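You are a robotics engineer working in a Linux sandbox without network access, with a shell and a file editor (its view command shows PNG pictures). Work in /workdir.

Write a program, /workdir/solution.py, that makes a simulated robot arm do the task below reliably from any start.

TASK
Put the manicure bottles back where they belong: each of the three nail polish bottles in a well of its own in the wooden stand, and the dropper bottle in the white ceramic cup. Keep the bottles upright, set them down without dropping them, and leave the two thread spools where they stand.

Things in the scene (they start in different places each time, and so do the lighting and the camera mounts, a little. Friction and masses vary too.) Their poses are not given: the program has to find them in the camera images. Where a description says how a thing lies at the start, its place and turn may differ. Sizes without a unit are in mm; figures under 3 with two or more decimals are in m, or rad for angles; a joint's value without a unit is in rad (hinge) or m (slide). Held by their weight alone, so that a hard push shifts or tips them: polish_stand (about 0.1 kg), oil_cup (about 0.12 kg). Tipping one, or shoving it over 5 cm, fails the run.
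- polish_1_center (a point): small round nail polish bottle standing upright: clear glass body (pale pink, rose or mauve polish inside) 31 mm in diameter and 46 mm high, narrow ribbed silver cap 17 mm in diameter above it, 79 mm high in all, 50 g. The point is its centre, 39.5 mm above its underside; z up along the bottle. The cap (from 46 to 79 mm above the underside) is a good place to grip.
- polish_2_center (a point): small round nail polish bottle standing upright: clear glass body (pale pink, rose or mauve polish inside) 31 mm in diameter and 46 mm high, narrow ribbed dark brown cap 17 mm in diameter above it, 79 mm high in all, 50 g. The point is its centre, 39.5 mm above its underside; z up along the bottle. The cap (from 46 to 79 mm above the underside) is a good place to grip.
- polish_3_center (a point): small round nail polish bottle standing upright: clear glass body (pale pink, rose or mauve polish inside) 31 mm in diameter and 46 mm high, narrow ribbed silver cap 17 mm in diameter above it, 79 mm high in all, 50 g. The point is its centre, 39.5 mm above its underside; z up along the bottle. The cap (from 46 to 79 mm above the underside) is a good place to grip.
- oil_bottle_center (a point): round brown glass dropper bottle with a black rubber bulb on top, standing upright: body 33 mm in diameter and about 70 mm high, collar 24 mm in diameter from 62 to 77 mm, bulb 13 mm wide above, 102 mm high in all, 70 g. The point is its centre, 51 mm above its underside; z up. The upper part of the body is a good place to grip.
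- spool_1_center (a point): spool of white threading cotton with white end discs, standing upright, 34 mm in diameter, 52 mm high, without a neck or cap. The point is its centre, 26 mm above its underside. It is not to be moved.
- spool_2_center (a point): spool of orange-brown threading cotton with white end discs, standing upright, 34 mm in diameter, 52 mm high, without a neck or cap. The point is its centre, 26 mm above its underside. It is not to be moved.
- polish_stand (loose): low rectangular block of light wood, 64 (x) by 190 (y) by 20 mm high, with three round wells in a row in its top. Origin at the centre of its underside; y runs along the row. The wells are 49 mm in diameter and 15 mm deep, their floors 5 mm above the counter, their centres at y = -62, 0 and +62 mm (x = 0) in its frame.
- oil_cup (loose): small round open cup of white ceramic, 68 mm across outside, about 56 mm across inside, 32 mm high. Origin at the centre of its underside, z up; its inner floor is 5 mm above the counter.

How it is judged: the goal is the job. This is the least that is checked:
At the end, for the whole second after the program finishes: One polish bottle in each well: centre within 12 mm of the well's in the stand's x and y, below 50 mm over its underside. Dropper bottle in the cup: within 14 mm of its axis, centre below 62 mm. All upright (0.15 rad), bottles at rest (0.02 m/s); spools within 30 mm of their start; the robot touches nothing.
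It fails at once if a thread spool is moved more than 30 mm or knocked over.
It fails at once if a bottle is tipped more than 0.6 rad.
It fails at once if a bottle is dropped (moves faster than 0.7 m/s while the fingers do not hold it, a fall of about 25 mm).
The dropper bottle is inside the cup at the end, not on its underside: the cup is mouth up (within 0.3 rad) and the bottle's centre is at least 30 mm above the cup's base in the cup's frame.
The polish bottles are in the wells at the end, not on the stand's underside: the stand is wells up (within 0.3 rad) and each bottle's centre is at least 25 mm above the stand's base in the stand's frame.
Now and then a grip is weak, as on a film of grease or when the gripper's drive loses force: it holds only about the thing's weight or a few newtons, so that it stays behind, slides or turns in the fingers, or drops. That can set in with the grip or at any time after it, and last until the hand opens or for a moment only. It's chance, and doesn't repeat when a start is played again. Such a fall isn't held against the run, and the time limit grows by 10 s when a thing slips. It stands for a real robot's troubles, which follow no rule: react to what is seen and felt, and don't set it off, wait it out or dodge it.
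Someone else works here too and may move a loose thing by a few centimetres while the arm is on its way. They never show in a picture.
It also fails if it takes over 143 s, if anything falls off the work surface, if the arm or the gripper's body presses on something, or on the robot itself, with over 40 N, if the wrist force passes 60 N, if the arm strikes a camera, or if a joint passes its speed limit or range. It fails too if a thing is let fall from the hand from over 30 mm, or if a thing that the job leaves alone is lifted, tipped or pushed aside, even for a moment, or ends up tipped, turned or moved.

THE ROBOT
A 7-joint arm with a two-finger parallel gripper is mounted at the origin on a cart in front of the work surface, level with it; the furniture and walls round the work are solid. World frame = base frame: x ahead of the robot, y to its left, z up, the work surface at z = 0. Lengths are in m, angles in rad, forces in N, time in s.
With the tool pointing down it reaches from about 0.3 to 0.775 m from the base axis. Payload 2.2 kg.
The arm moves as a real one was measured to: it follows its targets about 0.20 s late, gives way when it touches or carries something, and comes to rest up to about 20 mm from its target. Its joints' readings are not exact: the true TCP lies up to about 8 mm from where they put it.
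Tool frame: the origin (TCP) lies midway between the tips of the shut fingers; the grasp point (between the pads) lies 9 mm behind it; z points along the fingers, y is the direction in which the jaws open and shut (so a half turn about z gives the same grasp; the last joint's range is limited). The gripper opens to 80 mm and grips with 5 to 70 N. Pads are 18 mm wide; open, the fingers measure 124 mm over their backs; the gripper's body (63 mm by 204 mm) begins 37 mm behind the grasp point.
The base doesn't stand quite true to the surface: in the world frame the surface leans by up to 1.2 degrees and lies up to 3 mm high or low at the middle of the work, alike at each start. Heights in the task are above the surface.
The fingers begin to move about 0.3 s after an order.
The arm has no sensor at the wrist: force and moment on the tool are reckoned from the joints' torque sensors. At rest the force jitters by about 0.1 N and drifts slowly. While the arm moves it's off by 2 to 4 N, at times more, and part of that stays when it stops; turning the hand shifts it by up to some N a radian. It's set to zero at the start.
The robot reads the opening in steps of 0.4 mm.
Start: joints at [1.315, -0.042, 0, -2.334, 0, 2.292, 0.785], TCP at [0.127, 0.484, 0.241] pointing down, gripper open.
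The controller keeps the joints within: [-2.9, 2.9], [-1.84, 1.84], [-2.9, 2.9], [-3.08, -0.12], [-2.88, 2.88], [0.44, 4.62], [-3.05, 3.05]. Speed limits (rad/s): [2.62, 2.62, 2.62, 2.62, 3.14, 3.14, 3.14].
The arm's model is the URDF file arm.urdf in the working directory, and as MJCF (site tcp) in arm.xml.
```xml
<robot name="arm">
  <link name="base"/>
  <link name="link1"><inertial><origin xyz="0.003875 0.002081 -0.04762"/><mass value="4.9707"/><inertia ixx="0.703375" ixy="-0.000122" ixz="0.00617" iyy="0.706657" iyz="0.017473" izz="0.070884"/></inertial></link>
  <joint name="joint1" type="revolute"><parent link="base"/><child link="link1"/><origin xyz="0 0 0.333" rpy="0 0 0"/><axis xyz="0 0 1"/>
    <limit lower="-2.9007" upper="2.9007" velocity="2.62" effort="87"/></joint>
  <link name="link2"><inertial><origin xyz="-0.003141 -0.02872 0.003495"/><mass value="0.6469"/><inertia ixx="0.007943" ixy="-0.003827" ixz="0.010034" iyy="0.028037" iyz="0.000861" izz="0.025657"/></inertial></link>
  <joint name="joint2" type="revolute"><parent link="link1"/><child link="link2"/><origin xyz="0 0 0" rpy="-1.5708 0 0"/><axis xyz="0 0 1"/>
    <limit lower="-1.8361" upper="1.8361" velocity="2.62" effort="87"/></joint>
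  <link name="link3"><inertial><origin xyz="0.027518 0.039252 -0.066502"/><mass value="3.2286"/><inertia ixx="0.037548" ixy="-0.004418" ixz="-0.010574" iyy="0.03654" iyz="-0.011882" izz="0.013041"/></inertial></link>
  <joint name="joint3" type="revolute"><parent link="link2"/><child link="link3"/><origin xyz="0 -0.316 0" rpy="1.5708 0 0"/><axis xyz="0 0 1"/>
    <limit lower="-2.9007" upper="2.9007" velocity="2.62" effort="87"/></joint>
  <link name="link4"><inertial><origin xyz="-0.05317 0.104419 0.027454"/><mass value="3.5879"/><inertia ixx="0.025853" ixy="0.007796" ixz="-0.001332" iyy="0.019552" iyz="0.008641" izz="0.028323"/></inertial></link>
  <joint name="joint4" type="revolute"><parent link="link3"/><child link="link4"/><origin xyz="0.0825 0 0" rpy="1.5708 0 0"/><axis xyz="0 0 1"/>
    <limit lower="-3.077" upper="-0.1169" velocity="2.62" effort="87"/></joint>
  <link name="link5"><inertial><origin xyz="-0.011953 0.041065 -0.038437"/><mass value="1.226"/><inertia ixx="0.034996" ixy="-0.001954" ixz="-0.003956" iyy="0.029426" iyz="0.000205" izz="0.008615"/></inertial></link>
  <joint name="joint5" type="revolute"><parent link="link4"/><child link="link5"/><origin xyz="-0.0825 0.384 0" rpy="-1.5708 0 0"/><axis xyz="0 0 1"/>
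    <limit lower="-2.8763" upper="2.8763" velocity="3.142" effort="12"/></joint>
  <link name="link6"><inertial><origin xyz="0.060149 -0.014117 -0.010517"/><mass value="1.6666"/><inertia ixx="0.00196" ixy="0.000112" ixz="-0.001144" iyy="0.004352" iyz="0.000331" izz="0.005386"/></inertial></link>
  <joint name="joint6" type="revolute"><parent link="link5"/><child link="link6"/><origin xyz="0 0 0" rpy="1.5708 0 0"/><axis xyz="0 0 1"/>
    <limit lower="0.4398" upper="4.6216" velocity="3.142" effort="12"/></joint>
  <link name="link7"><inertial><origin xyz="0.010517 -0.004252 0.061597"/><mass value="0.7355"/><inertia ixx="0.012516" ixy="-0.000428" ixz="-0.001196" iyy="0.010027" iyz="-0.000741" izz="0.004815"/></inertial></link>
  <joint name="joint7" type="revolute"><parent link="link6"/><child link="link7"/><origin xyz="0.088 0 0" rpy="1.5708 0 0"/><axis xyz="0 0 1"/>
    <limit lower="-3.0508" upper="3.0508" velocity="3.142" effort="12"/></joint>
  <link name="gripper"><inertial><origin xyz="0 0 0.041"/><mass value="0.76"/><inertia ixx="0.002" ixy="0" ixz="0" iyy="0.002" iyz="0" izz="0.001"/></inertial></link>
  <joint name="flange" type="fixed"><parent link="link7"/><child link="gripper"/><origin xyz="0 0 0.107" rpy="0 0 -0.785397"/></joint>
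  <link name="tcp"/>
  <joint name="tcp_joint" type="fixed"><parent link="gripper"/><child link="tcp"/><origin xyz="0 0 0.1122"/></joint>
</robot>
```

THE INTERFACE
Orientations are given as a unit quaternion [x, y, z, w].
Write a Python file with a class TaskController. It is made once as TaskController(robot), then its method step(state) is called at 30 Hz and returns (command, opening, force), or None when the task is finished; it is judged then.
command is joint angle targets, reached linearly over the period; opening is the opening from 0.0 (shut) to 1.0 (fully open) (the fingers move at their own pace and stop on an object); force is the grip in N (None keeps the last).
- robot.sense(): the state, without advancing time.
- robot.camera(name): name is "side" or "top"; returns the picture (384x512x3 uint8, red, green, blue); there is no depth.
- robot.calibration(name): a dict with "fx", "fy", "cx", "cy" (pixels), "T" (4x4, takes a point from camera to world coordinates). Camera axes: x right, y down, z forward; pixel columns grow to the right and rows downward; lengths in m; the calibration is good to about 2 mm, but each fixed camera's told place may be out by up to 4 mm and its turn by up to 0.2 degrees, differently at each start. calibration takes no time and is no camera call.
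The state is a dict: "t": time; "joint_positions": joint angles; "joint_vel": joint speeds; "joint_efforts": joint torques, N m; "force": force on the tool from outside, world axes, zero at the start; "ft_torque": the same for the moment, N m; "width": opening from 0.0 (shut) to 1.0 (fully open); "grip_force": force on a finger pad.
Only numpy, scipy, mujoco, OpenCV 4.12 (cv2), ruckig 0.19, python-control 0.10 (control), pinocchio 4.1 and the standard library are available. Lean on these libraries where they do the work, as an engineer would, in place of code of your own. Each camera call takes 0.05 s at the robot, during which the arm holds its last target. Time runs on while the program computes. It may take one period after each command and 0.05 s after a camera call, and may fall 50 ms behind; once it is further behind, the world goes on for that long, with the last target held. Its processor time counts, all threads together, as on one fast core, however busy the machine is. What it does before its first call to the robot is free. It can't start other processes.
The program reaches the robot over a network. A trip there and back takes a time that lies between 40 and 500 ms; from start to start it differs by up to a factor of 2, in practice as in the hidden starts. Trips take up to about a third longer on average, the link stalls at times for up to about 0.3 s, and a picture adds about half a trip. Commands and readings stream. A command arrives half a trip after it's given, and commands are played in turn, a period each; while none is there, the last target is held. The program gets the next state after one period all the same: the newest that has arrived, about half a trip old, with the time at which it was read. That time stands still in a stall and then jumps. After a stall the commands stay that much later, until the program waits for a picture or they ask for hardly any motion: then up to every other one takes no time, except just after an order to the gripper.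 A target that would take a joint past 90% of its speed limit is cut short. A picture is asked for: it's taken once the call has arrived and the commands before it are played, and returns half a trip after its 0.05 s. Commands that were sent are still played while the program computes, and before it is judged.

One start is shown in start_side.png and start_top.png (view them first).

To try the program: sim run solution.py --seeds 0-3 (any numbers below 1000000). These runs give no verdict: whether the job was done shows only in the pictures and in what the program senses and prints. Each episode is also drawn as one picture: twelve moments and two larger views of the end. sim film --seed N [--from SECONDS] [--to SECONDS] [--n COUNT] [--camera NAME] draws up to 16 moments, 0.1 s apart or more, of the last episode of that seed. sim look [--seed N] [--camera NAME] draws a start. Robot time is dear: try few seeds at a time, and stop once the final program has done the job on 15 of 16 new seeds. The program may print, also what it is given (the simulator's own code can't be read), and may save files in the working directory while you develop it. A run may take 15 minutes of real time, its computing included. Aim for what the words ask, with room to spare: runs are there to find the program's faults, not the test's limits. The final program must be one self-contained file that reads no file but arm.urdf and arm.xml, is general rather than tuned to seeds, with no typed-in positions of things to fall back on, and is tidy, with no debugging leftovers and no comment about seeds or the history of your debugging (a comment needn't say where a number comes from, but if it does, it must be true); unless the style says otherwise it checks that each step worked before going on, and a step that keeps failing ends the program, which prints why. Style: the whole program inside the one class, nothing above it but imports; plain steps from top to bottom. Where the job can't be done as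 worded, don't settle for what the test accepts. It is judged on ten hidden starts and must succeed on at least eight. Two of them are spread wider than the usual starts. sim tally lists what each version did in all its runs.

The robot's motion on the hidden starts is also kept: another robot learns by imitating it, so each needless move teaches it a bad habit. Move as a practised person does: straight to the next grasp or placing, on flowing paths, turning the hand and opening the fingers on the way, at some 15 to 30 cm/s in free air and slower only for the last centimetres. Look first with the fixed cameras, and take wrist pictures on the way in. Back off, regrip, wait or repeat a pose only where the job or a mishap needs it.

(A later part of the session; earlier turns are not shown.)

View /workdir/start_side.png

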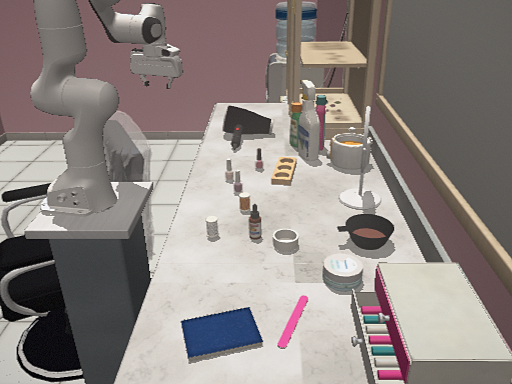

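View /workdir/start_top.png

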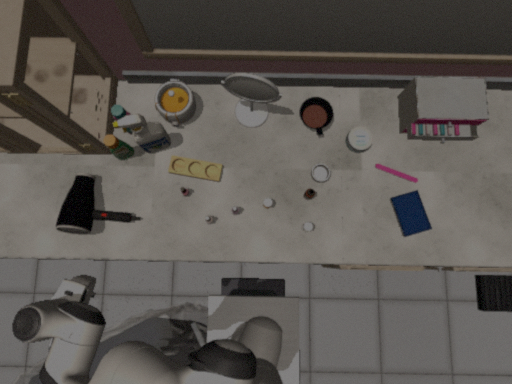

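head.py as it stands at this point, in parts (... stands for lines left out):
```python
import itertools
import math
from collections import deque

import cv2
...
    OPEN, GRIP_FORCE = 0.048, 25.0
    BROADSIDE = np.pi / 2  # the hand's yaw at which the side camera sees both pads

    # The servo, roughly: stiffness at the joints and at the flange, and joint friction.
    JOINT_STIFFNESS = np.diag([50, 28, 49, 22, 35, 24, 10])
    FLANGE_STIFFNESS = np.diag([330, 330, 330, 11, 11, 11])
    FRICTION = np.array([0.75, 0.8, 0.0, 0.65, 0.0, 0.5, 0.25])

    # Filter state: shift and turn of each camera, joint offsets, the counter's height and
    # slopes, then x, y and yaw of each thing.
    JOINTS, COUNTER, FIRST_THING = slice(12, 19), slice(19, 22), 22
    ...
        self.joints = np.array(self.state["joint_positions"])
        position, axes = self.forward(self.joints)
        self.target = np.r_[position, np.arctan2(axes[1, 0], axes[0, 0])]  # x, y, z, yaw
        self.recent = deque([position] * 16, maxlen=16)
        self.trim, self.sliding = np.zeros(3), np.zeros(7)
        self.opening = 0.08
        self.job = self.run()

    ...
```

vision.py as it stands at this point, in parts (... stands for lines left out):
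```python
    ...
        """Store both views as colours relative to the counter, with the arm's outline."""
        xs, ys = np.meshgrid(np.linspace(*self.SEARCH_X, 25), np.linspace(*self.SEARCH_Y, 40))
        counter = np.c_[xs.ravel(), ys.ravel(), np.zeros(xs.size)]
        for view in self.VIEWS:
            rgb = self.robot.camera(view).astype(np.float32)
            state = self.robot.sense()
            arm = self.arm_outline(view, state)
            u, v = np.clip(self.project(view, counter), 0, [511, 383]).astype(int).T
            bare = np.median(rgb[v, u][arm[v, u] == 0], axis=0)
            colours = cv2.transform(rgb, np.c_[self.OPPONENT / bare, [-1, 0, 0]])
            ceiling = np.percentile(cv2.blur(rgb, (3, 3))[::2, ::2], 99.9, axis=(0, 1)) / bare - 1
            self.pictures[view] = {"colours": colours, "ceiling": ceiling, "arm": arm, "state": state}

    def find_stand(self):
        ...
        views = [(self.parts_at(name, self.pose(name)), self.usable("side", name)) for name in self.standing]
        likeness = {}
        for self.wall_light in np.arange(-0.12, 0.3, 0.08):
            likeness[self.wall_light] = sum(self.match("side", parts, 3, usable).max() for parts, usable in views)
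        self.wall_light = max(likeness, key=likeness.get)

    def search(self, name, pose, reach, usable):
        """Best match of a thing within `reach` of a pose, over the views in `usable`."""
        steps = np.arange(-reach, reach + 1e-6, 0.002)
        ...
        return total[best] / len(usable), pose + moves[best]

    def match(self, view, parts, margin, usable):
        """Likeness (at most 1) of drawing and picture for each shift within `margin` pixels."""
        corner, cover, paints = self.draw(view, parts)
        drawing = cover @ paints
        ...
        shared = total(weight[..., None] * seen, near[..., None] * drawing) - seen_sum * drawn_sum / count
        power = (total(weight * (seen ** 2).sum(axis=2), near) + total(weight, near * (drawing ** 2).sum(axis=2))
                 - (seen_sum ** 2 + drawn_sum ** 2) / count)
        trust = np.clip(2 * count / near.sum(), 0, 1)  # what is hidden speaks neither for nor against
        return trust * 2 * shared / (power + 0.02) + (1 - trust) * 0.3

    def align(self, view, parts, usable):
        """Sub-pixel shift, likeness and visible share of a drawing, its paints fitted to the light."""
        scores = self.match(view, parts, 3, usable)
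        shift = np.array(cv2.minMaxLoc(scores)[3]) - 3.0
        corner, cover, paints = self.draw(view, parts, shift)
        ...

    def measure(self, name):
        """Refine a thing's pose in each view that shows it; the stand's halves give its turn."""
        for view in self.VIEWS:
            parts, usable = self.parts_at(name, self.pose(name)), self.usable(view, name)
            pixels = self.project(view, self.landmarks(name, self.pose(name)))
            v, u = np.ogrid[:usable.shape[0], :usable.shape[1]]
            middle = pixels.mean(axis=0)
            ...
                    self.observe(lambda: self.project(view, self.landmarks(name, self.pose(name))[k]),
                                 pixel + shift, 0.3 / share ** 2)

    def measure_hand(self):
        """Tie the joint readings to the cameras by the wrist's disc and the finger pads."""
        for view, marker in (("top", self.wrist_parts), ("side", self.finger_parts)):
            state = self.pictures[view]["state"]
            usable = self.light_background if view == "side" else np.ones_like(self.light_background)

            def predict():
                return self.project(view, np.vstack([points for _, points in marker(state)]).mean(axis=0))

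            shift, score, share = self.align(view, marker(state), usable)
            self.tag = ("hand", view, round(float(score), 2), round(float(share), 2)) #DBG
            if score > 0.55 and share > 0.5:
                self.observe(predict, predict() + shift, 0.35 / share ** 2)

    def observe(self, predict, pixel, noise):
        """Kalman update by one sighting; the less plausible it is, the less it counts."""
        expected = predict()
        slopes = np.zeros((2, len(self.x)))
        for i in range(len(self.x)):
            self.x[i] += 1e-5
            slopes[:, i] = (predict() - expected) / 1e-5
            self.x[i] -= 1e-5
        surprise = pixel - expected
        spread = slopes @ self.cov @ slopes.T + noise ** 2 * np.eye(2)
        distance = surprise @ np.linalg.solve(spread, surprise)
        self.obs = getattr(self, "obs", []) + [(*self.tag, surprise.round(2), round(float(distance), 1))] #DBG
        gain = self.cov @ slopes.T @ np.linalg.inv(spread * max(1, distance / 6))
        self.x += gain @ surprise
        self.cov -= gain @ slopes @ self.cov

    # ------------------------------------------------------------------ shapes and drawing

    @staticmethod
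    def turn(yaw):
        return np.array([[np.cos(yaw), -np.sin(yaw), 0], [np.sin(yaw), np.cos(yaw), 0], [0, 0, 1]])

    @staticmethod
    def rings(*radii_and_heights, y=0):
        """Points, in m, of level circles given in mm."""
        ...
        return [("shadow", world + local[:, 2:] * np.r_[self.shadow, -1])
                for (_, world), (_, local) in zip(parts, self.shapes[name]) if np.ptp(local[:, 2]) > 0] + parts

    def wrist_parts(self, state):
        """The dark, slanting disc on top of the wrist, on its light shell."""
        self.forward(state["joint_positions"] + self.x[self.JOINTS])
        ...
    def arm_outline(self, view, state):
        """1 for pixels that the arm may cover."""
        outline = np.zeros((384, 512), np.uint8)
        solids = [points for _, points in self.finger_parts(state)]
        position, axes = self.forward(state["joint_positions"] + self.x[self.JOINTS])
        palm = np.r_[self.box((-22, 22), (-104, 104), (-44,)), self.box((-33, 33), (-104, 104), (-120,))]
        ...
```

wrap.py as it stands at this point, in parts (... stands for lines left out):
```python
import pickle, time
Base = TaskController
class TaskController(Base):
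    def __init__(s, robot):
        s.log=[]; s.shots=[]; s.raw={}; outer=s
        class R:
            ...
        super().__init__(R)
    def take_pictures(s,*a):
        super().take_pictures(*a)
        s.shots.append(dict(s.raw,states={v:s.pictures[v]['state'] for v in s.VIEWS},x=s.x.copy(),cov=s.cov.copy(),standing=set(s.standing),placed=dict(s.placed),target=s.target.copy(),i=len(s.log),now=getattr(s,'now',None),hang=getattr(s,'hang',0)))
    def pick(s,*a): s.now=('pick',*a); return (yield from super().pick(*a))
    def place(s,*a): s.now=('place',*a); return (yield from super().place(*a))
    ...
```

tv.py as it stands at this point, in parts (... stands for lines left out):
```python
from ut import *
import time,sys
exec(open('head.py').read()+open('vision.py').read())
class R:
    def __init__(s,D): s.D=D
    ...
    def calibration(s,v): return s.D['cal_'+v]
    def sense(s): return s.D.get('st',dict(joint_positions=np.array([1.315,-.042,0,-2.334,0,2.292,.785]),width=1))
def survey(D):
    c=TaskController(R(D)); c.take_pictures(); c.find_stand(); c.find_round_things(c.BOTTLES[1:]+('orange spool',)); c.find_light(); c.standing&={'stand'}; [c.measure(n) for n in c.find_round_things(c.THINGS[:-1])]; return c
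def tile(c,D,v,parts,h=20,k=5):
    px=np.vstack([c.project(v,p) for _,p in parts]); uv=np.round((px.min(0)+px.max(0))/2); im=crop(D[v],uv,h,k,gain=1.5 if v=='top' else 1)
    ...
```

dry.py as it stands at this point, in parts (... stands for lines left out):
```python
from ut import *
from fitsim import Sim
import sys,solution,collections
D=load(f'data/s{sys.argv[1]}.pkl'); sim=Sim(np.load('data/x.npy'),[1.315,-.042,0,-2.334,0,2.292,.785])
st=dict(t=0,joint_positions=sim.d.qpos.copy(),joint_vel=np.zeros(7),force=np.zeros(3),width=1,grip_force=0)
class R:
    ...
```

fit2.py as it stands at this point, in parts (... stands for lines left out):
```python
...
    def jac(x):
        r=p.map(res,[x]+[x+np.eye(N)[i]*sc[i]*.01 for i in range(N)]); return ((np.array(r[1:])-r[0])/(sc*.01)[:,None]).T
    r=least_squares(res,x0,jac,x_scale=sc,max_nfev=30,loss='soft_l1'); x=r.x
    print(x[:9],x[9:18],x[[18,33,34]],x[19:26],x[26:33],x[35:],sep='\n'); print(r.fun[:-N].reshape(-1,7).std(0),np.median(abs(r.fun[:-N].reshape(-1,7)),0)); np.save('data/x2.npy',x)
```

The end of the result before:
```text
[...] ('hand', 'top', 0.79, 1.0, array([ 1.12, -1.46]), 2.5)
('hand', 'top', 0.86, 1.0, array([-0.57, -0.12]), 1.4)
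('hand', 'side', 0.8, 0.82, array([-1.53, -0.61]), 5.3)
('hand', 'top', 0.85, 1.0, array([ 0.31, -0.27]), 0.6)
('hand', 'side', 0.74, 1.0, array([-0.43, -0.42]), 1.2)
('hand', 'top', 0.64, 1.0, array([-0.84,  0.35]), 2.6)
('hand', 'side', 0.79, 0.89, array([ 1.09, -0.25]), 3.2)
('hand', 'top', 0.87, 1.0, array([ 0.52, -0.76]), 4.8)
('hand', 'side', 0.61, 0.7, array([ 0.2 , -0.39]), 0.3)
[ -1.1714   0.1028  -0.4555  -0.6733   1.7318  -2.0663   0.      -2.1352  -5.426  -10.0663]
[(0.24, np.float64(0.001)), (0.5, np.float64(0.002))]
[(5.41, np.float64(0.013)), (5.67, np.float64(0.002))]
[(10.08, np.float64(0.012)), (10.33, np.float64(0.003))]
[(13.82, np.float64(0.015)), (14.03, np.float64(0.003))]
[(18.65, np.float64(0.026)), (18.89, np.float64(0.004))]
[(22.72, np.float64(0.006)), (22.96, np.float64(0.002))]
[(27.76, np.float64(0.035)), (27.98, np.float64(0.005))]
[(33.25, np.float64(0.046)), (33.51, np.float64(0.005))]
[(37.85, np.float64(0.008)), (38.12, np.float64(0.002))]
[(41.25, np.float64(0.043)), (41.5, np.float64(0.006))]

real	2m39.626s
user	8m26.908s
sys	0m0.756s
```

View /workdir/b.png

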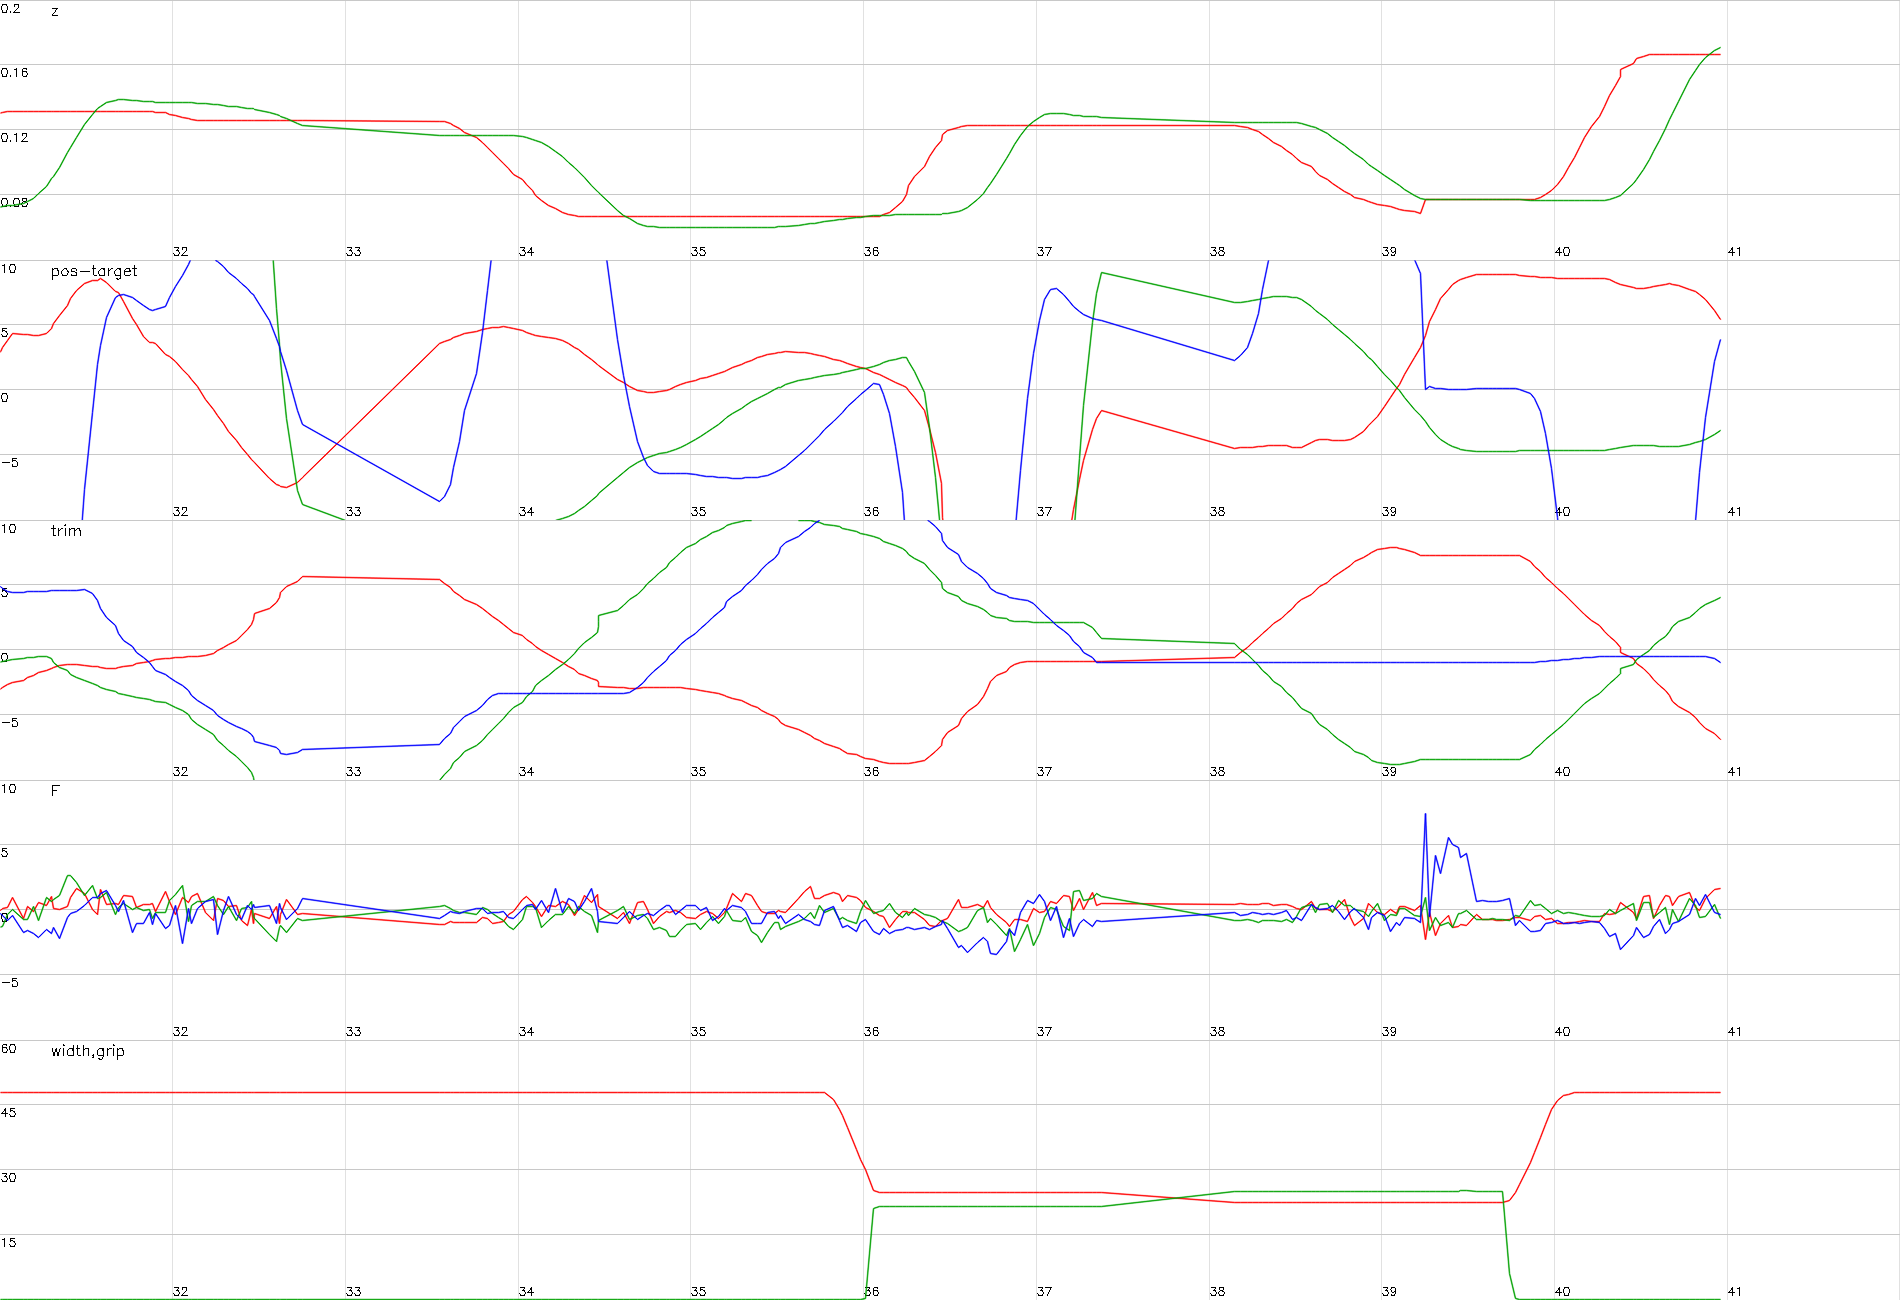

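```bash
cd /workdir; python - <<'E'
from ed import *
s=open('head.py').read(); a=s.index('    # The servo'); b=s.index('    # Filter state')
open('head.py','w').write(s[:a]+'''    # The servo, fitted to recorded motion: springs and dampers at the joints and at the
    # flange, joint friction, and an uncompensated weight (N) at the hand.
    JOINT_STIFFNESS = np.diag([39, 31, 49, 24, 35, 25, 10])
    JOINT_DAMPING = np.diag([5.3, 7.3, 5.4, 6.1, 3.0, 2.4, 1.3])
    FLANGE_STIFFNESS = np.diag([390, 390, 390, 18, 18, 18])
    FLANGE_DAMPING = np.diag([36, 36, 36, 2.3, 2.3, 2.3])
    FRICTION = np.array([0.75, 1.05, 0.0, 0.75, 0.0, 0.68, 0.38])
    SAG = 3.0

'''+s[b:])
sub('head.py','''        self.recent = deque([position] * 16, maxlen=16)
        self.trim, self.sliding = np.zeros(3), np.zeros(7)
''','''        self.trim, self.sliding, self.speeds = np.zeros(3), np.zeros(7), np.zeros(7)
        self.recent = deque([(position, self.trim)] * 20, maxlen=20)
        self.held, self.hang = None, 0.0  # the bottle in the hand; how far its underside is below the TCP
''')
f='job.py'
method(f,'command','''
    def command(self, target, trimmed):
        """Joint targets that make the servo follow the hand's target, with slow feedback on the rest."""
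        self.recent.append((target[:3].copy(), self.trim))
        targets, trims = np.array(self.recent).transpose(1, 0, 2)
        position = self.position()
        # Readings come late: only straying from all recent targets counts, less the trim still under way.
        stray = position.clip(targets.min(axis=0), targets.max(axis=0)) - position
        travel = np.linalg.norm(np.ptp(targets[:, :2], axis=0))
        if travel < 0.01:
            pending = self.trim - trims[:10].mean(axis=0)
            self.trim = (self.trim + 3 * self.DT * (stray - pending) * trimmed).clip(-0.01, 0.01)
        else:
            self.trim = 0.93 * self.trim

        joints = self.inverse(target, self.joints)
        speeds = (joints - self.joints) / self.DT
        inertial = np.zeros(7)
        mujoco.mj_forward(self.model, self.data)
        mujoco.mj_mulM(self.model, self.data, inertial, ((speeds - self.speeds) / self.DT).clip(-4, 4))
        self.sliding = (self.sliding + (speeds / 0.03).clip(-0.4, 0.4)).clip(-1, 1)
        self.target, self.joints, self.speeds = np.array(target), joints, speeds

        jacobian = np.zeros((6, 7))
        mujoco.mj_jacBody(self.model, self.data, jacobian[:3], jacobian[3:], self.model.body("gripper").id)
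        stiffness = self.JOINT_STIFFNESS + jacobian.T @ self.FLANGE_STIFFNESS @ jacobian
        damping = self.JOINT_DAMPING + jacobian.T @ self.FLANGE_DAMPING @ jacobian
        torques = inertial + damping @ speeds + self.FRICTION * self.sliding + self.SAG * jacobian[2]
        joints = self.inverse(target + np.r_[self.trim, 0], joints)
        return joints + np.linalg.solve(stiffness, torques), self.opening / 0.08, self.GRIP_FORCE
''')
method(f,'error','''
    def brake(self):
        """Come to rest softly along the present direction."""
        stride = np.r_[self.recent[-1][0] - self.recent[-2][0], 0]
        yield from self.follow(self.target + np.outer(np.cumsum(np.linspace(0.8, 0, 5)), stride))
        yield from self.wait(lambda: False, 0.3)

    def give_way(self):
        """Stop pushing: make the height at which the hand was stopped its target."""
        self.target[2] = self.position()[2]
        self.joints, self.speeds = self.inverse(self.target, self.joints), np.zeros(7)

    def feeler(self, newtons):
        """A test for an upward force on the hand that was not there at this call."""
        before = self.state["force"][2]
        return lambda: self.state["force"][2] - before > newtons

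    def position(self):
        return self.forward(self.state["joint_positions"])[0]

    def gap(self):
        return 0.08 * self.state["width"]

    def empty(self):
        return self.gap() < 0.008

    def weak(self):
        return self.state["grip_force"] < 0.4 * self.GRIP_FORCE
''')
sub(f,'np.hanning(13)','np.hanning(16)')
s=open(f).read(); b=s.index('    # ------------------------------------------------------------------ planning')
open(f,'w').write('''    # ------------------------------------------------------------------ the job

    def run(self):
        self.survey()
        tries = Counter()
        while len(self.placed) < len(self.BOTTLES):
            name, seat = self.choose_next()
            tries[name] += 1
            if tries[name] > 5:
                raise RuntimeError(f"five tries did not get the {name} into the {seat[0]}")
            if (yield from self.pick(name)) and (yield from self.place(name, seat)):
                self.report(f"the {name} is in the {seat[0]}")
            if len(self.placed) == len(self.BOTTLES):
                yield from self.check_result()
        self.report("done")

    def report(self, news):
        print(f"{self.state['t']:5.1f} s: {news}")

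    def survey(self):
        """Find everything; the boldest things come first, as they show how the light falls."""
        for _ in range(3):
            self.standing.clear()
            self.take_pictures()
            self.find_stand()
            if self.find_round_things(("rose polish", "dropper", "orange spool")):
                self.find_light()
            self.standing &= {"stand"}
            for name in self.find_round_things(self.THINGS[:-1]):
                self.measure(name)
            missing = sorted(set(self.THINGS) - self.standing)
            if not missing:
                self.dark_scenery = (self.pictures["side"]["colours"][..., 0] < -0.5) & (self.usable("side") > 0)
                return
        raise RuntimeError(f"could not find: {', '.join(missing)}")

    def pick(self, name):
        """Go over a bottle, see that it is still there, and grip it. True if it is gripped."""
        height, tips, thickness = self.grip_of(name)
        self.opening = self.OPEN
        if not (yield from self.hover(name, name, lambda: self.pose(name), height + 0.022)):
            return False
        above, grasp = self.target, self.aim(self.pose(name), tips, self.target[3])
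        bumped = self.feeler(7)

        def arrived():
            return np.all(np.abs(grasp[:3] - self.position()) < [0.003, 0.003, 0.008])

        if not (yield from self.follow(self.line(grasp, 0.09), bumped)):
            yield from self.wait(lambda: arrived() or bumped(), 1.5)
        if bumped() or np.linalg.norm(grasp[:3] - self.position()) > 0.01:
            self.report(f"the fingers met something above the {name}")
            self.give_way()
            yield from self.follow(self.line(above, 0.1))
            yield from self.find_again(name)
            return False

        self.opening = 0.0
        yield from self.wait(lambda: not self.weak() or self.empty(), 1.4)
        self.hang = tips + self.position()[2] - grasp[2]
        print(name, "grip", round(self.gap() * 1000, 1), round(self.state["grip_force"], 1), ((self.position() - grasp[:3]) * 1000).round(1), round(self.target[3] - 1.57, 1)) #DBG
        if self.weak() or abs(self.gap() - thickness) > 0.006:
            self.report(f"no good grip on the {name}")
            yield from self.release()
            return False
        self.held = name
        self.standing.remove(name)
        return True

    def place(self, name, seat):
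        """Carry the bottle to its seat and lower it until it stands. True if it was left there."""
        holder = seat[0]
        rim = 0.032 if holder == "cup" else 0.02
        for _ in range(4):
            over_seat = yield from self.hover(name, holder, lambda: self.seat_pose(seat), rim + 0.025 + self.hang)
            if over_seat and (yield from self.set_down(self.seat_pose(seat), self.FLOOR)) < 0.009 and not self.empty():
                yield from self.release()
                self.placed[name] = seat
                self.put(name, self.seat_pose(seat))
                return True
            if self.empty() or (not over_seat and self.at_pick_place()):
                yield from self.recover(name)
                return False
            self.report(f"the {name} is not yet down in the {holder}")
        raise RuntimeError(f"the {name} does not go down into the {holder}")

    def hover(self, name, watched, place, height):
        """Bring the hand over a place, following the watched thing if it has been moved. True once there."""
        for _ in range(3):
            yaw = self.choose_yaw(name, place(), self.poses(), self.target[3])[0]
            if (yield from self.follow(self.arc(self.aim(place(), height, yaw)), self.slipping)):
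                yield from self.brake()
                return False
            expected = place()
            unseen = yield from self.look()
            if self.held and self.empty():
                return False
            if watched in unseen:
                yield from self.find_again(watched)
            elif math.dist(place()[:2], expected[:2]) < 0.008:
                return True
        return False

    def set_down(self, pose, floor):
        """Lower the held bottle until it touches; returns how far above the floor that was."""
        seated = self.aim(pose, floor + self.hang, self.target[3])
        path = self.line(seated + [0, 0, 0.007, 0], 0.08)
        creep = self.profile(0.024, 0.025, len(path) - 12)
        path = self.padded(path, len(creep) + 10) - np.outer(self.padded(creep, len(creep) + 10), [0, 0, 0.024, 0])
        touched = self.feeler(4)
        yield from self.follow(path, lambda: touched() or self.empty(), trimmed=(1, 1, 0))
        self.give_way()
        print("touch", round(self.gap() * 1000, 1), ((self.position() - seated[:3]) * 1000).round(1)) #DBG
        return self.target[2] - seated[2]

    def release(self):
        self.opening, self.held = self.OPEN, None
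        if not (yield from self.wait(lambda: self.gap() > 0.03, 2.0, trimmed=0)):
            raise RuntimeError("the fingers do not open")

    def at_pick_place(self):
        return math.dist(self.position()[:2], self.pose(self.held)[:2]) < 0.04

    def slipping(self):
        """Whether the bottle is gone, or weakly held while it can still be put straight back."""
        if not self.held:
            return False
        return self.empty() or (self.weak() and math.dist(self.target[:2], self.pose(self.held)[:2]) < 0.015)

    def recover(self, name):
        """After a slip: put back a bottle that is still in the fingers, or see where it has gone."""
        self.report(f"the {name} slipped")
        near_start = self.at_pick_place()
        if not self.empty():
            yield from self.set_down(self.pose(name), 0.0)
        yield from self.release()
        if near_start:
            self.standing.add(name)
        else:
            self.put(name, np.r_[self.position()[:2], 0])
            yield from self.find_again(name)

    def check_result(self):
        """Lift the hand clear and see that the bottles stand where they were put."""
        yield from self.follow(self.line(np.r_[self.target[:2], max(0.15, self.target[2]), self.target[3]], 0.2))
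        for name in (yield from self.look()) & set(self.BOTTLES):
            yield from self.find_again(name)

    def look(self):
        """Update hand and things from fresh pictures; returns the things not seen where expected."""
        yield from self.wait(lambda: math.dist(self.position(), self.target[:3]) < 0.015, 0.5)
        self.take_pictures()
        self.recent.extend([(self.target[:3].copy(), self.trim)] * self.recent.maxlen)
        self.measure_hand()
        if self.held:
            self.measure_hang()
        return {name for name in reversed(self.THINGS) if name in self.standing and not self.track(name)}

    def find_again(self, name):
        """Swing the arm aside so that the top camera sees a thing that has gone astray."""
        self.report(f"looking for the {name}")
        bearing = math.atan2(self.pose(name)[1], self.pose(name)[0])
        for aside in ((bearing + 0.75, bearing - 0.85) if bearing < 0.3 else (bearing - 0.95, 1.3)):
            aside = np.clip(aside, -1.0, 1.3)
            yield from self.follow(self.arc(np.r_[0.38 * np.cos(aside), 0.38 * np.sin(aside), 0.2, self.BROADSIDE]))
            self.standing.discard(name)
            self.placed.pop(name, None)
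            yield from self.look()
            if name == "stand":
                self.find_stand()
            else:
                self.find_round_things([name])
            if name in self.standing:
                self.measure(name)
                for seat in self.free_seats():
                    if self.belongs(name, seat) and math.dist(self.pose(name)[:2], self.seat_pose(seat)[:2]) < 0.013:
                        self.placed[name] = seat
                return
        raise RuntimeError(f"the {name} is nowhere to be seen standing")

'''+s[b:])
sub(f,'''        seats = {seat: self.seat_pose(seat) for seat in [("cup", 0.0)] + [("stand", y) for y in self.WELLS]
                 if seat not in self.placed.values()}''','''        seats = {seat: self.seat_pose(seat) for seat in self.free_seats()}''')
sub(f,'''all((name == "dropper") == (seat[0] == "cup") for name, seat in zip(order, chosen))''','all(map(self.belongs, order, chosen))')
sub(f,'''    def seat_pose(''','''    def free_seats(self):
        """Seats are (holder, distance along the holder's y)."""
        return [seat for seat in [("cup", 0.0)] + [("stand", y) for y in self.WELLS] if seat not in self.placed.values()]

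    def belongs(self, name, seat):
        return name in (self.POLISH if seat[0] == "stand" else ("dropper",))

    def seat_pose(''')
sub(f,'def arc(self, goal, hang=0.0)','def arc(self, goal)')
sub(f,'''        if hang:
            blocks.append((-hang, np.linalg.norm(level[:, None, :2] - obstacles[:, :2], axis=2) - obstacles[:, 2] - 0.017))''','''        if self.held:
            distances = np.linalg.norm(level[:, None, :2] - obstacles[:, :2], axis=2)
            blocks.append((-self.hang - 0.005, distances - obstacles[:, 2] - 0.017))''')
sub(f,'(0.102, 0.064, 0.024)','(0.102, 0.063, 0.024)')
sub('head.py','import deque','import Counter, deque')
f='vision.py'
sub(f,'''        for view in self.VIEWS:
            rgb = self.robot.camera(view).astype(np.float32)
            state = self.robot.sense()
''','''        shots = [(view, np.float32(self.robot.camera(view)), self.robot.sense()) for view in self.VIEWS]
        for view, rgb, state in shots:
            self.state = state
''')
sub(f,'''{"colours": colours, "ceiling": ceiling, "arm": arm, "state": state}''','''{"colours": colours, "edges": self.edges(colours), "ceiling": ceiling,
                                   "arm": arm, "state": state}

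    @staticmethod
    def edges(colours):
        """Edge directions as doubled angles, so that neither sign nor strength of the contrast matters."""
        du, dv = (cv2.Scharr(colours, cv2.CV_32F, k, 1 - k, scale=1 / 32) for k in (1, 0))
        uu, vv, uv = (cv2.transform(product, np.ones((1, 3))) for product in (du * du, dv * dv, du * dv))
        return np.dstack([uu - vv, 2 * uv]) / (uu + vv + 0.025 ** 2)[..., None]''')
sub(f,'''        trust = np.clip(2 * count / near.sum(), 0, 1)  # what is hidden speaks neither for nor against
        return trust * 2 * shared / (power + 0.02) + (1 - trust) * 0.3''','''        # Shadows come and go with the arm, so only the edges of the thing itself are compared.
        own = slice(parts[0][0] == "shadow", None)
        lines = self.edges(cover[..., own] @ paints[own])
        seen_lines = self.window(self.pictures[view]["edges"], corner - margin, size)
        shown = total(weight, (lines ** 2).sum(axis=2))
        likeness = shared / (power + 0.02) + 0.5 * total(weight[..., None] * seen_lines, lines) / (shown + 1)
        trust = np.clip(2 * shown / (lines ** 2).sum(), 0, 1)
        return trust * likeness + (1 - trust) * self.HIDDEN''')
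sub('head.py','''    def __init__''','''    HIDDEN = 0.3  # the likeness given to what cannot be seen

    def __init__''')
method(f,'measure_hand','''
    def measure_hand(self):
        """Tie the joint readings to the cameras by the wrist's disc and the finger pads."""
        dark = np.uint8(self.dark_scenery)
        for name in self.standing:
            for paint, points in self.parts_at(name, self.pose(name), shaded=False):
                if paint in ("black", "brown"):
                    self.fill(dark, self.project("side", points), 1)
        light = np.float32(cv2.dilate(dark, np.ones((3, 3))) == 0)
        markers = [("top", self.wrist_parts, np.ones_like(light)), ("side", self.finger_parts, light)]
        for view, marker, usable in markers[:1] if self.held else markers:
            state = self.pictures[view]["state"]

            def predict():
                return self.project(view, np.vstack([points for _, points in marker(state)]).mean(axis=0))

            shift, score, share = self.align(view, marker(state), usable)
            self.tag = ("hand", view, round(float(score), 2), round(float(share), 2)) #DBG
            if score > 0.5 and share > 0.5:
                self.observe(predict, predict() + shift, 0.4 / share ** 2)

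    def measure_hang(self):
        """See whether the bottle has slid down in the fingers."""
        state = self.pictures["side"]["state"]
        parts = self.held_parts(state)
        slides = np.arange(-0.004, 0.028, 0.001)
        centre = parts[1][1].mean(axis=0)
        shifts = self.project("side", centre - np.outer(slides, [0, 0, 1])) - self.project("side", centre)
        hand = np.zeros_like(self.pictures["side"]["arm"])
        for _, points in self.finger_parts(state):
            self.fill(hand, self.project("side", points), 1)
        scores = cv2.dilate(self.match("side", parts, 14, np.float32(hand == 0)), np.ones((1, 3)))
        scores = cv2.remap(scores, np.float32(shifts[None] + 14), None, cv2.INTER_CUBIC)[0]
        print("hang", round(slides[np.argmax(scores)] * 1000), scores.max().round(2)) #DBG
        if scores.max() > 0.35 and slides[np.argmax(scores)] > 0.003:
            self.hang += slides[np.argmax(scores)]
''')
sub(f,'''    def search(self''','''    def track(self, name):
        """Check that a thing is where it was, and follow it if it has been moved. False if it is not seen."""
        pose = self.pose(name)
        usable = {view: self.usable(view, name, *self.placed.get(name, ())[:1]) for view in self.VIEWS}
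        here = self.search(name, pose, 0.01 if name in self.placed else 0.004, usable, strict=True)[0]
        self.seen = getattr(self, "seen", []) + [(name, here)] #DBG
        if name in self.placed:
            return here > self.HIDDEN - 0.02
        score, found = self.search(name, pose, 0.06, usable, strict=True)
        if name == "stand" and (here < 0.5 or score > here + 0.03):
            score, found = max((self.search(name, found + [0, 0, turn], 0.03, usable, strict=True)
                                for turn in np.arange(-0.35, 0.36, 0.07)), key=lambda result: result[0])
        if score > max(0.5, here + 0.08):
            self.report(f"the {name} has moved {1000 * math.dist(pose[:2], found[:2]):.0f} mm")
            self.put(name, found)
            self.measure(name)
            for bottle, seat in self.placed.items():
                self.put(bottle, self.seat_pose(seat))
            return True
        return here > self.HIDDEN - 0.02 and score < here + 0.1

    def search(self''')
method(f,'search','''
    def search(self, name, pose, reach, usable, strict=False):
        """Best match of a thing within `reach` of a pose; unless strict, the views may disagree a little."""
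        steps = np.arange(-reach, reach + 1e-6, 0.002)
        moves = np.stack([*np.meshgrid(steps, steps), np.zeros((len(steps),) * 2)], axis=-1)
        parts = self.parts_at(name, pose)
        centre = self.landmarks(name, pose).mean(axis=0)
        evidence = weight = 0
        for view in usable:
            shifts = self.project(view, centre + moves) - self.project(view, centre)
            margin = int(np.abs(shifts).max()) + 3
            scores, trust = self.match(view, parts, margin, usable[view])
            if view == "side" and not strict:
                scores = cv2.dilate(scores, np.ones((5, 3)))
            evidence += cv2.remap(scores, np.float32(shifts + margin), None, cv2.INTER_LINEAR) - self.HIDDEN
            weight += cv2.remap(trust, np.float32(shifts + margin), None, cv2.INTER_LINEAR)
        scores = self.HIDDEN + evidence / np.maximum(weight, 1)
        best = np.unravel_index(np.argmax(scores), scores.shape)
        return scores[best], pose + moves[best]
''')
sub(f,'(1 - trust) * self.HIDDEN','(1 - trust) * self.HIDDEN, trust')
sub(f,'parts, 3, usable).max() for','parts, 3, usable)[0].max() for')
sub(f,'scores = self.match(view, parts, 3, usable)','scores = self.match(view, parts, 3, usable)[0]')
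sub(f,'np.float32(hand == 0)), np','np.float32(hand == 0))[0], np')
sub(f,'"""Likeness (at most 1) of drawing and picture for each shift within `margin` pixels."""','"""For each shift within `margin` pixels: likeness of drawing and picture (up to 1), and trust in it."""')
sub(f,'''    def wrist_parts(''','''    def held_parts(self, state):
        if not self.held:
            return []
        position = self.forward(state["joint_positions"] + self.x[self.JOINTS])[0]
        return [(paint, points + position - [0, 0, self.hang]) for paint, points in self.shapes[self.held]]

    def wrist_parts(''')
sub(f,'solids = [points for _, points in self.finger_parts(state)]','solids = [points for _, points in self.finger_parts(state) + self.held_parts(state)]')
sub('tv.py',"exec(open('head.py').read()+open('vision.py').read())","from full import *")
s=open('tv.py').read(); a=s.index('    c=TaskController(R(D))'); b=s.index('def tile'); s=s[:a]+"    c=TaskController(R(D)); c.survey(); return c\n"+s[b:]; open('tv.py','w').write(s.replace('width=1)','width=1,t=0)'))
sub('wrap.py',"hang=getattr","held=s.held,hang=getattr")
sub('wrap.py',"x=s.x)","x=s.x,seen=getattr(s,'seen',[]))")
E
bash go.sh
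cat > dry.py <<'E'
from ut import *
from fit2 import mk
import sys,full,collections
D=load(f'data/s{sys.argv[1]}.pkl'); sim=mk(np.load('data/x2.npy'),[1.315,-.042,0,-2.334,0,2.292,.785])
st=dict(t=0,joint_positions=sim.d.qpos.copy(),joint_vel=np.zeros(7),force=np.zeros(3),width=1,grip_force=0)
class R:
    camera=lambda v:D[v]; calibration=lambda v:D['cal_'+v]; sense=lambda:st
c=full.TaskController(R); qs=collections.deque([sim.d.qpos.copy()]*7); ws=collections.deque([1]*20); vmax=0; L=[]
tr=c.track; c.track=lambda n:tr(n) or True; c.measure_hang=lambda:0
while (o:=c.step(st)):
    vmax=max(vmax,abs(o[0]-qs[-1]).max()*30); qs.append(o[0]); q=qs.popleft(); ws.append(o[1]); w=ws.popleft(); L.append((st,o,c.target.copy(),c.trim))
    for i in range(10): sim.step(q)
    st=dict(t=st['t']+1/30,joint_positions=sim.d.qpos.copy(),joint_vel=sim.d.qvel.copy(),force=np.array([0,0,9.*bool(c.held and fk(sim.d.qpos)[0][2]<c.hang+.005)]),width=max(w,.25),grip_force=25*(w==0))
print(st['t'],vmax); pickle.dump(dict(log=L),open('data/rdry.pkl','wb'))
E
export OMP_NUM_THREADS=1; python tv.py | grep -v "^(" > tv.out & python dry.py 2; python plot.py dry; wait; cat tv.out
```

View /workdir/b.png

```text
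mauve polish grip 20.0 25 [ 0.1 -0.9 -0.5] -0.1
touch 20.0 [-0.6 -0.6  0.3]
  7.2 s: the mauve polish is in the stand
rose polish grip 20.0 25 [ 1.4  1.3 -2.2] -0.1
touch 20.0 [-1.1 -1.5  0.1]
 13.8 s: the rose polish is in the stand
pink polish grip 20.0 25 [ 0.7 -1.  -2. ] -0.1
touch 20.0 [-0.3  1.3 -0.5]
 20.0 s: the pink polish is in the stand
dropper grip 20.0 25 [-0.7 -0.6 -0.2] -0.1
touch 20.0 [ 0.7  1.1 -2.6]
 27.2 s: the dropper is in the cup
 28.0 s: done
28.033333333333886 0.9838997101734748
0 4.9s 0.72/0.82/0.34 0.84/0.73/0.35 0.85/0.70/0.35 0.71/0.47/0.39 0.79/0.71/0.30 0.82/0.65/0.30 0.83/0.30/0.30 [ 0.0001 -0.0071 -0.0073] [ 0.   -0.16] -0.04
1 4.3s 0.73/0.78/0.33 0.86/0.59/0.32 0.78/0.68/0.32 0.77/0.49/0.31 0.72/0.66/0.32 0.84/0.60/0.32 0.78/0.33/0.33 [-0.001  -0.0042 -0.0086] [-0.11  0.16] 0.2
2 4.4s 0.77/0.76/0.34 0.82/0.68/0.35 0.79/0.73/0.34 0.79/0.50/0.38 0.72/0.70/0.35 0.79/0.57/0.36 0.82/0.33/0.33 [ 0.0005 -0.0042 -0.0088] [ 0.   -0.47] 0.04
3 3.7s 0.86/0.83/0.30 0.89/0.74/0.30 0.89/0.85/0.30 0.84/0.50/0.35 0.79/0.68/0.30 0.80/0.69/0.30 0.83/0.30/0.29 [-0.0005  0.0009 -0.0128] [-0.11  0.  ] -0.04
4 4.0s 0.82/0.86/0.34 0.90/0.76/0.37 0.89/0.82/0.37 0.86/0.50/0.41 0.82/0.76/0.34 0.87/0.62/0.31 0.86/0.28/0.20 [-0.0006 -0.008  -0.0047] [-0.03 -0.11] 0.04
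5 5.2s 0.84/0.86/0.34 0.89/0.78/0.35 0.89/0.82/0.36 0.87/0.61/0.38 0.77/0.73/0.26 0.83/0.64/0.23 0.85/0.22/0.22 [-0.0002  0.0011 -0.007 ] [-0.03 -0.08] -0.12
6 3.8s 0.82/0.82/0.30 0.89/0.71/0.35 0.85/0.80/0.32 0.84/0.52/0.35 0.75/0.69/0.34 0.85/0.59/0.23 0.83/0.35/0.35 [-0.0001 -0.0015 -0.0108] [-0.11 -0.03] 0.12
7 4.8s 0.86/0.86/0.31 0.92/0.74/0.35 0.91/0.85/0.34 0.84/0.53/0.39 0.83/0.76/0.21 0.83/0.71/0.20 0.83/0.30/0.30 [-0.0003 -0.0036 -0.011 ] [-0.08 -0.03] -0.04
8 4.9s 0.84/0.85/0.28 0.89/0.74/0.33 0.88/0.83/0.31 0.85/0.53/0.36 0.81/0.74/0.25 0.86/0.65/0.17 0.81/0.26/0.26 [-0.0007 -0.0024 -0.0097] [-0.08 -0.03] 0.04
9 4.6s 0.79/0.78/0.39 0.86/0.74/0.34 0.82/0.77/0.39 0.82/0.52/0.35 0.76/0.69/0.23 0.82/0.61/0.23 0.82/0.37/0.37 [ 0.0001 -0.0074 -0.0083] [-0.19 -0.03] 0.12
10 3.7s 0.80/0.78/0.30 0.91/0.66/0.31 0.83/0.74/0.30 0.80/0.49/0.33 0.62/0.71/0.30 0.85/0.45/0.30 0.74/0.29/0.29 [ 0.0002 -0.009  -0.0106] [0.05 0.11] 0.28
11 6.9s 0.75/0.78/0.23 0.83/0.70/0.27 0.80/0.68/0.22 0.81/0.47/0.28 0.69/0.67/0.37 0.81/0.52/0.29 0.57/0.40/0.40 [ 0.0002 -0.0074 -0.0101] [-0.53 -0.5 ] 0.2
12 4.5s 0.84/0.82/0.34 0.82/0.72/0.37 0.83/0.81/0.36 0.83/0.58/0.38 0.76/0.69/0.19 0.77/0.62/0.22 0.79/0.29/0.29 [-0.0006  0.0002 -0.0069] [-0.08 -0.03] -0.12
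13 4.6s 0.83/0.82/0.40 0.80/0.72/0.38 0.85/0.80/0.40 0.84/0.47/0.35 0.78/0.71/0.40 0.83/0.65/0.32 0.86/0.39/0.39 [ 0.0002 -0.008  -0.0113] [ 0.   -0.16] 0.04
14 4.2s 0.76/0.75/0.25 0.81/0.68/0.31 0.79/0.72/0.28 0.83/0.47/0.34 0.74/0.65/0.25 0.80/0.62/0.30 0.77/0.28/0.28 [-0.0011 -0.0013 -0.0067] [0.22 0.17] 0.12
15 4.1s 0.82/0.80/0.28 0.91/0.70/0.30 0.84/0.82/0.30 0.85/0.49/0.33 0.77/0.62/0.25 0.77/0.58/0.30 0.87/0.30/0.30 [-0.0006 -0.005  -0.0079] [0.   0.16] 0.04
pink polish 16 [-0.02   -0.0506] [0.2361 0.2422] [0.51 0.52]
rose polish 16 [0.0419 0.0869] [0.384  0.5962] [0.77 1.42]
mauve polish 15 [-0.0427 -0.0493] [0.1935 0.5085] [0.34 1.56]
dropper 15 [-0.0533 -0.0587] [0.2582 0.3395] [0.72 0.89]
white spool 16 [-0.1681 -0.2031] [0.3077 0.2346] [0.69 0.6 ]
orange spool 14 [-0.2843 -0.1621] [0.2984 0.2286] [0.95 0.73]
cup 16 [-0.1775 -0.1787] [0.3441 0.3204] [1.05 0.91]
stand 32 [0.0022 0.2694] [1.1545 0.8985] [3.21 2.29]
```

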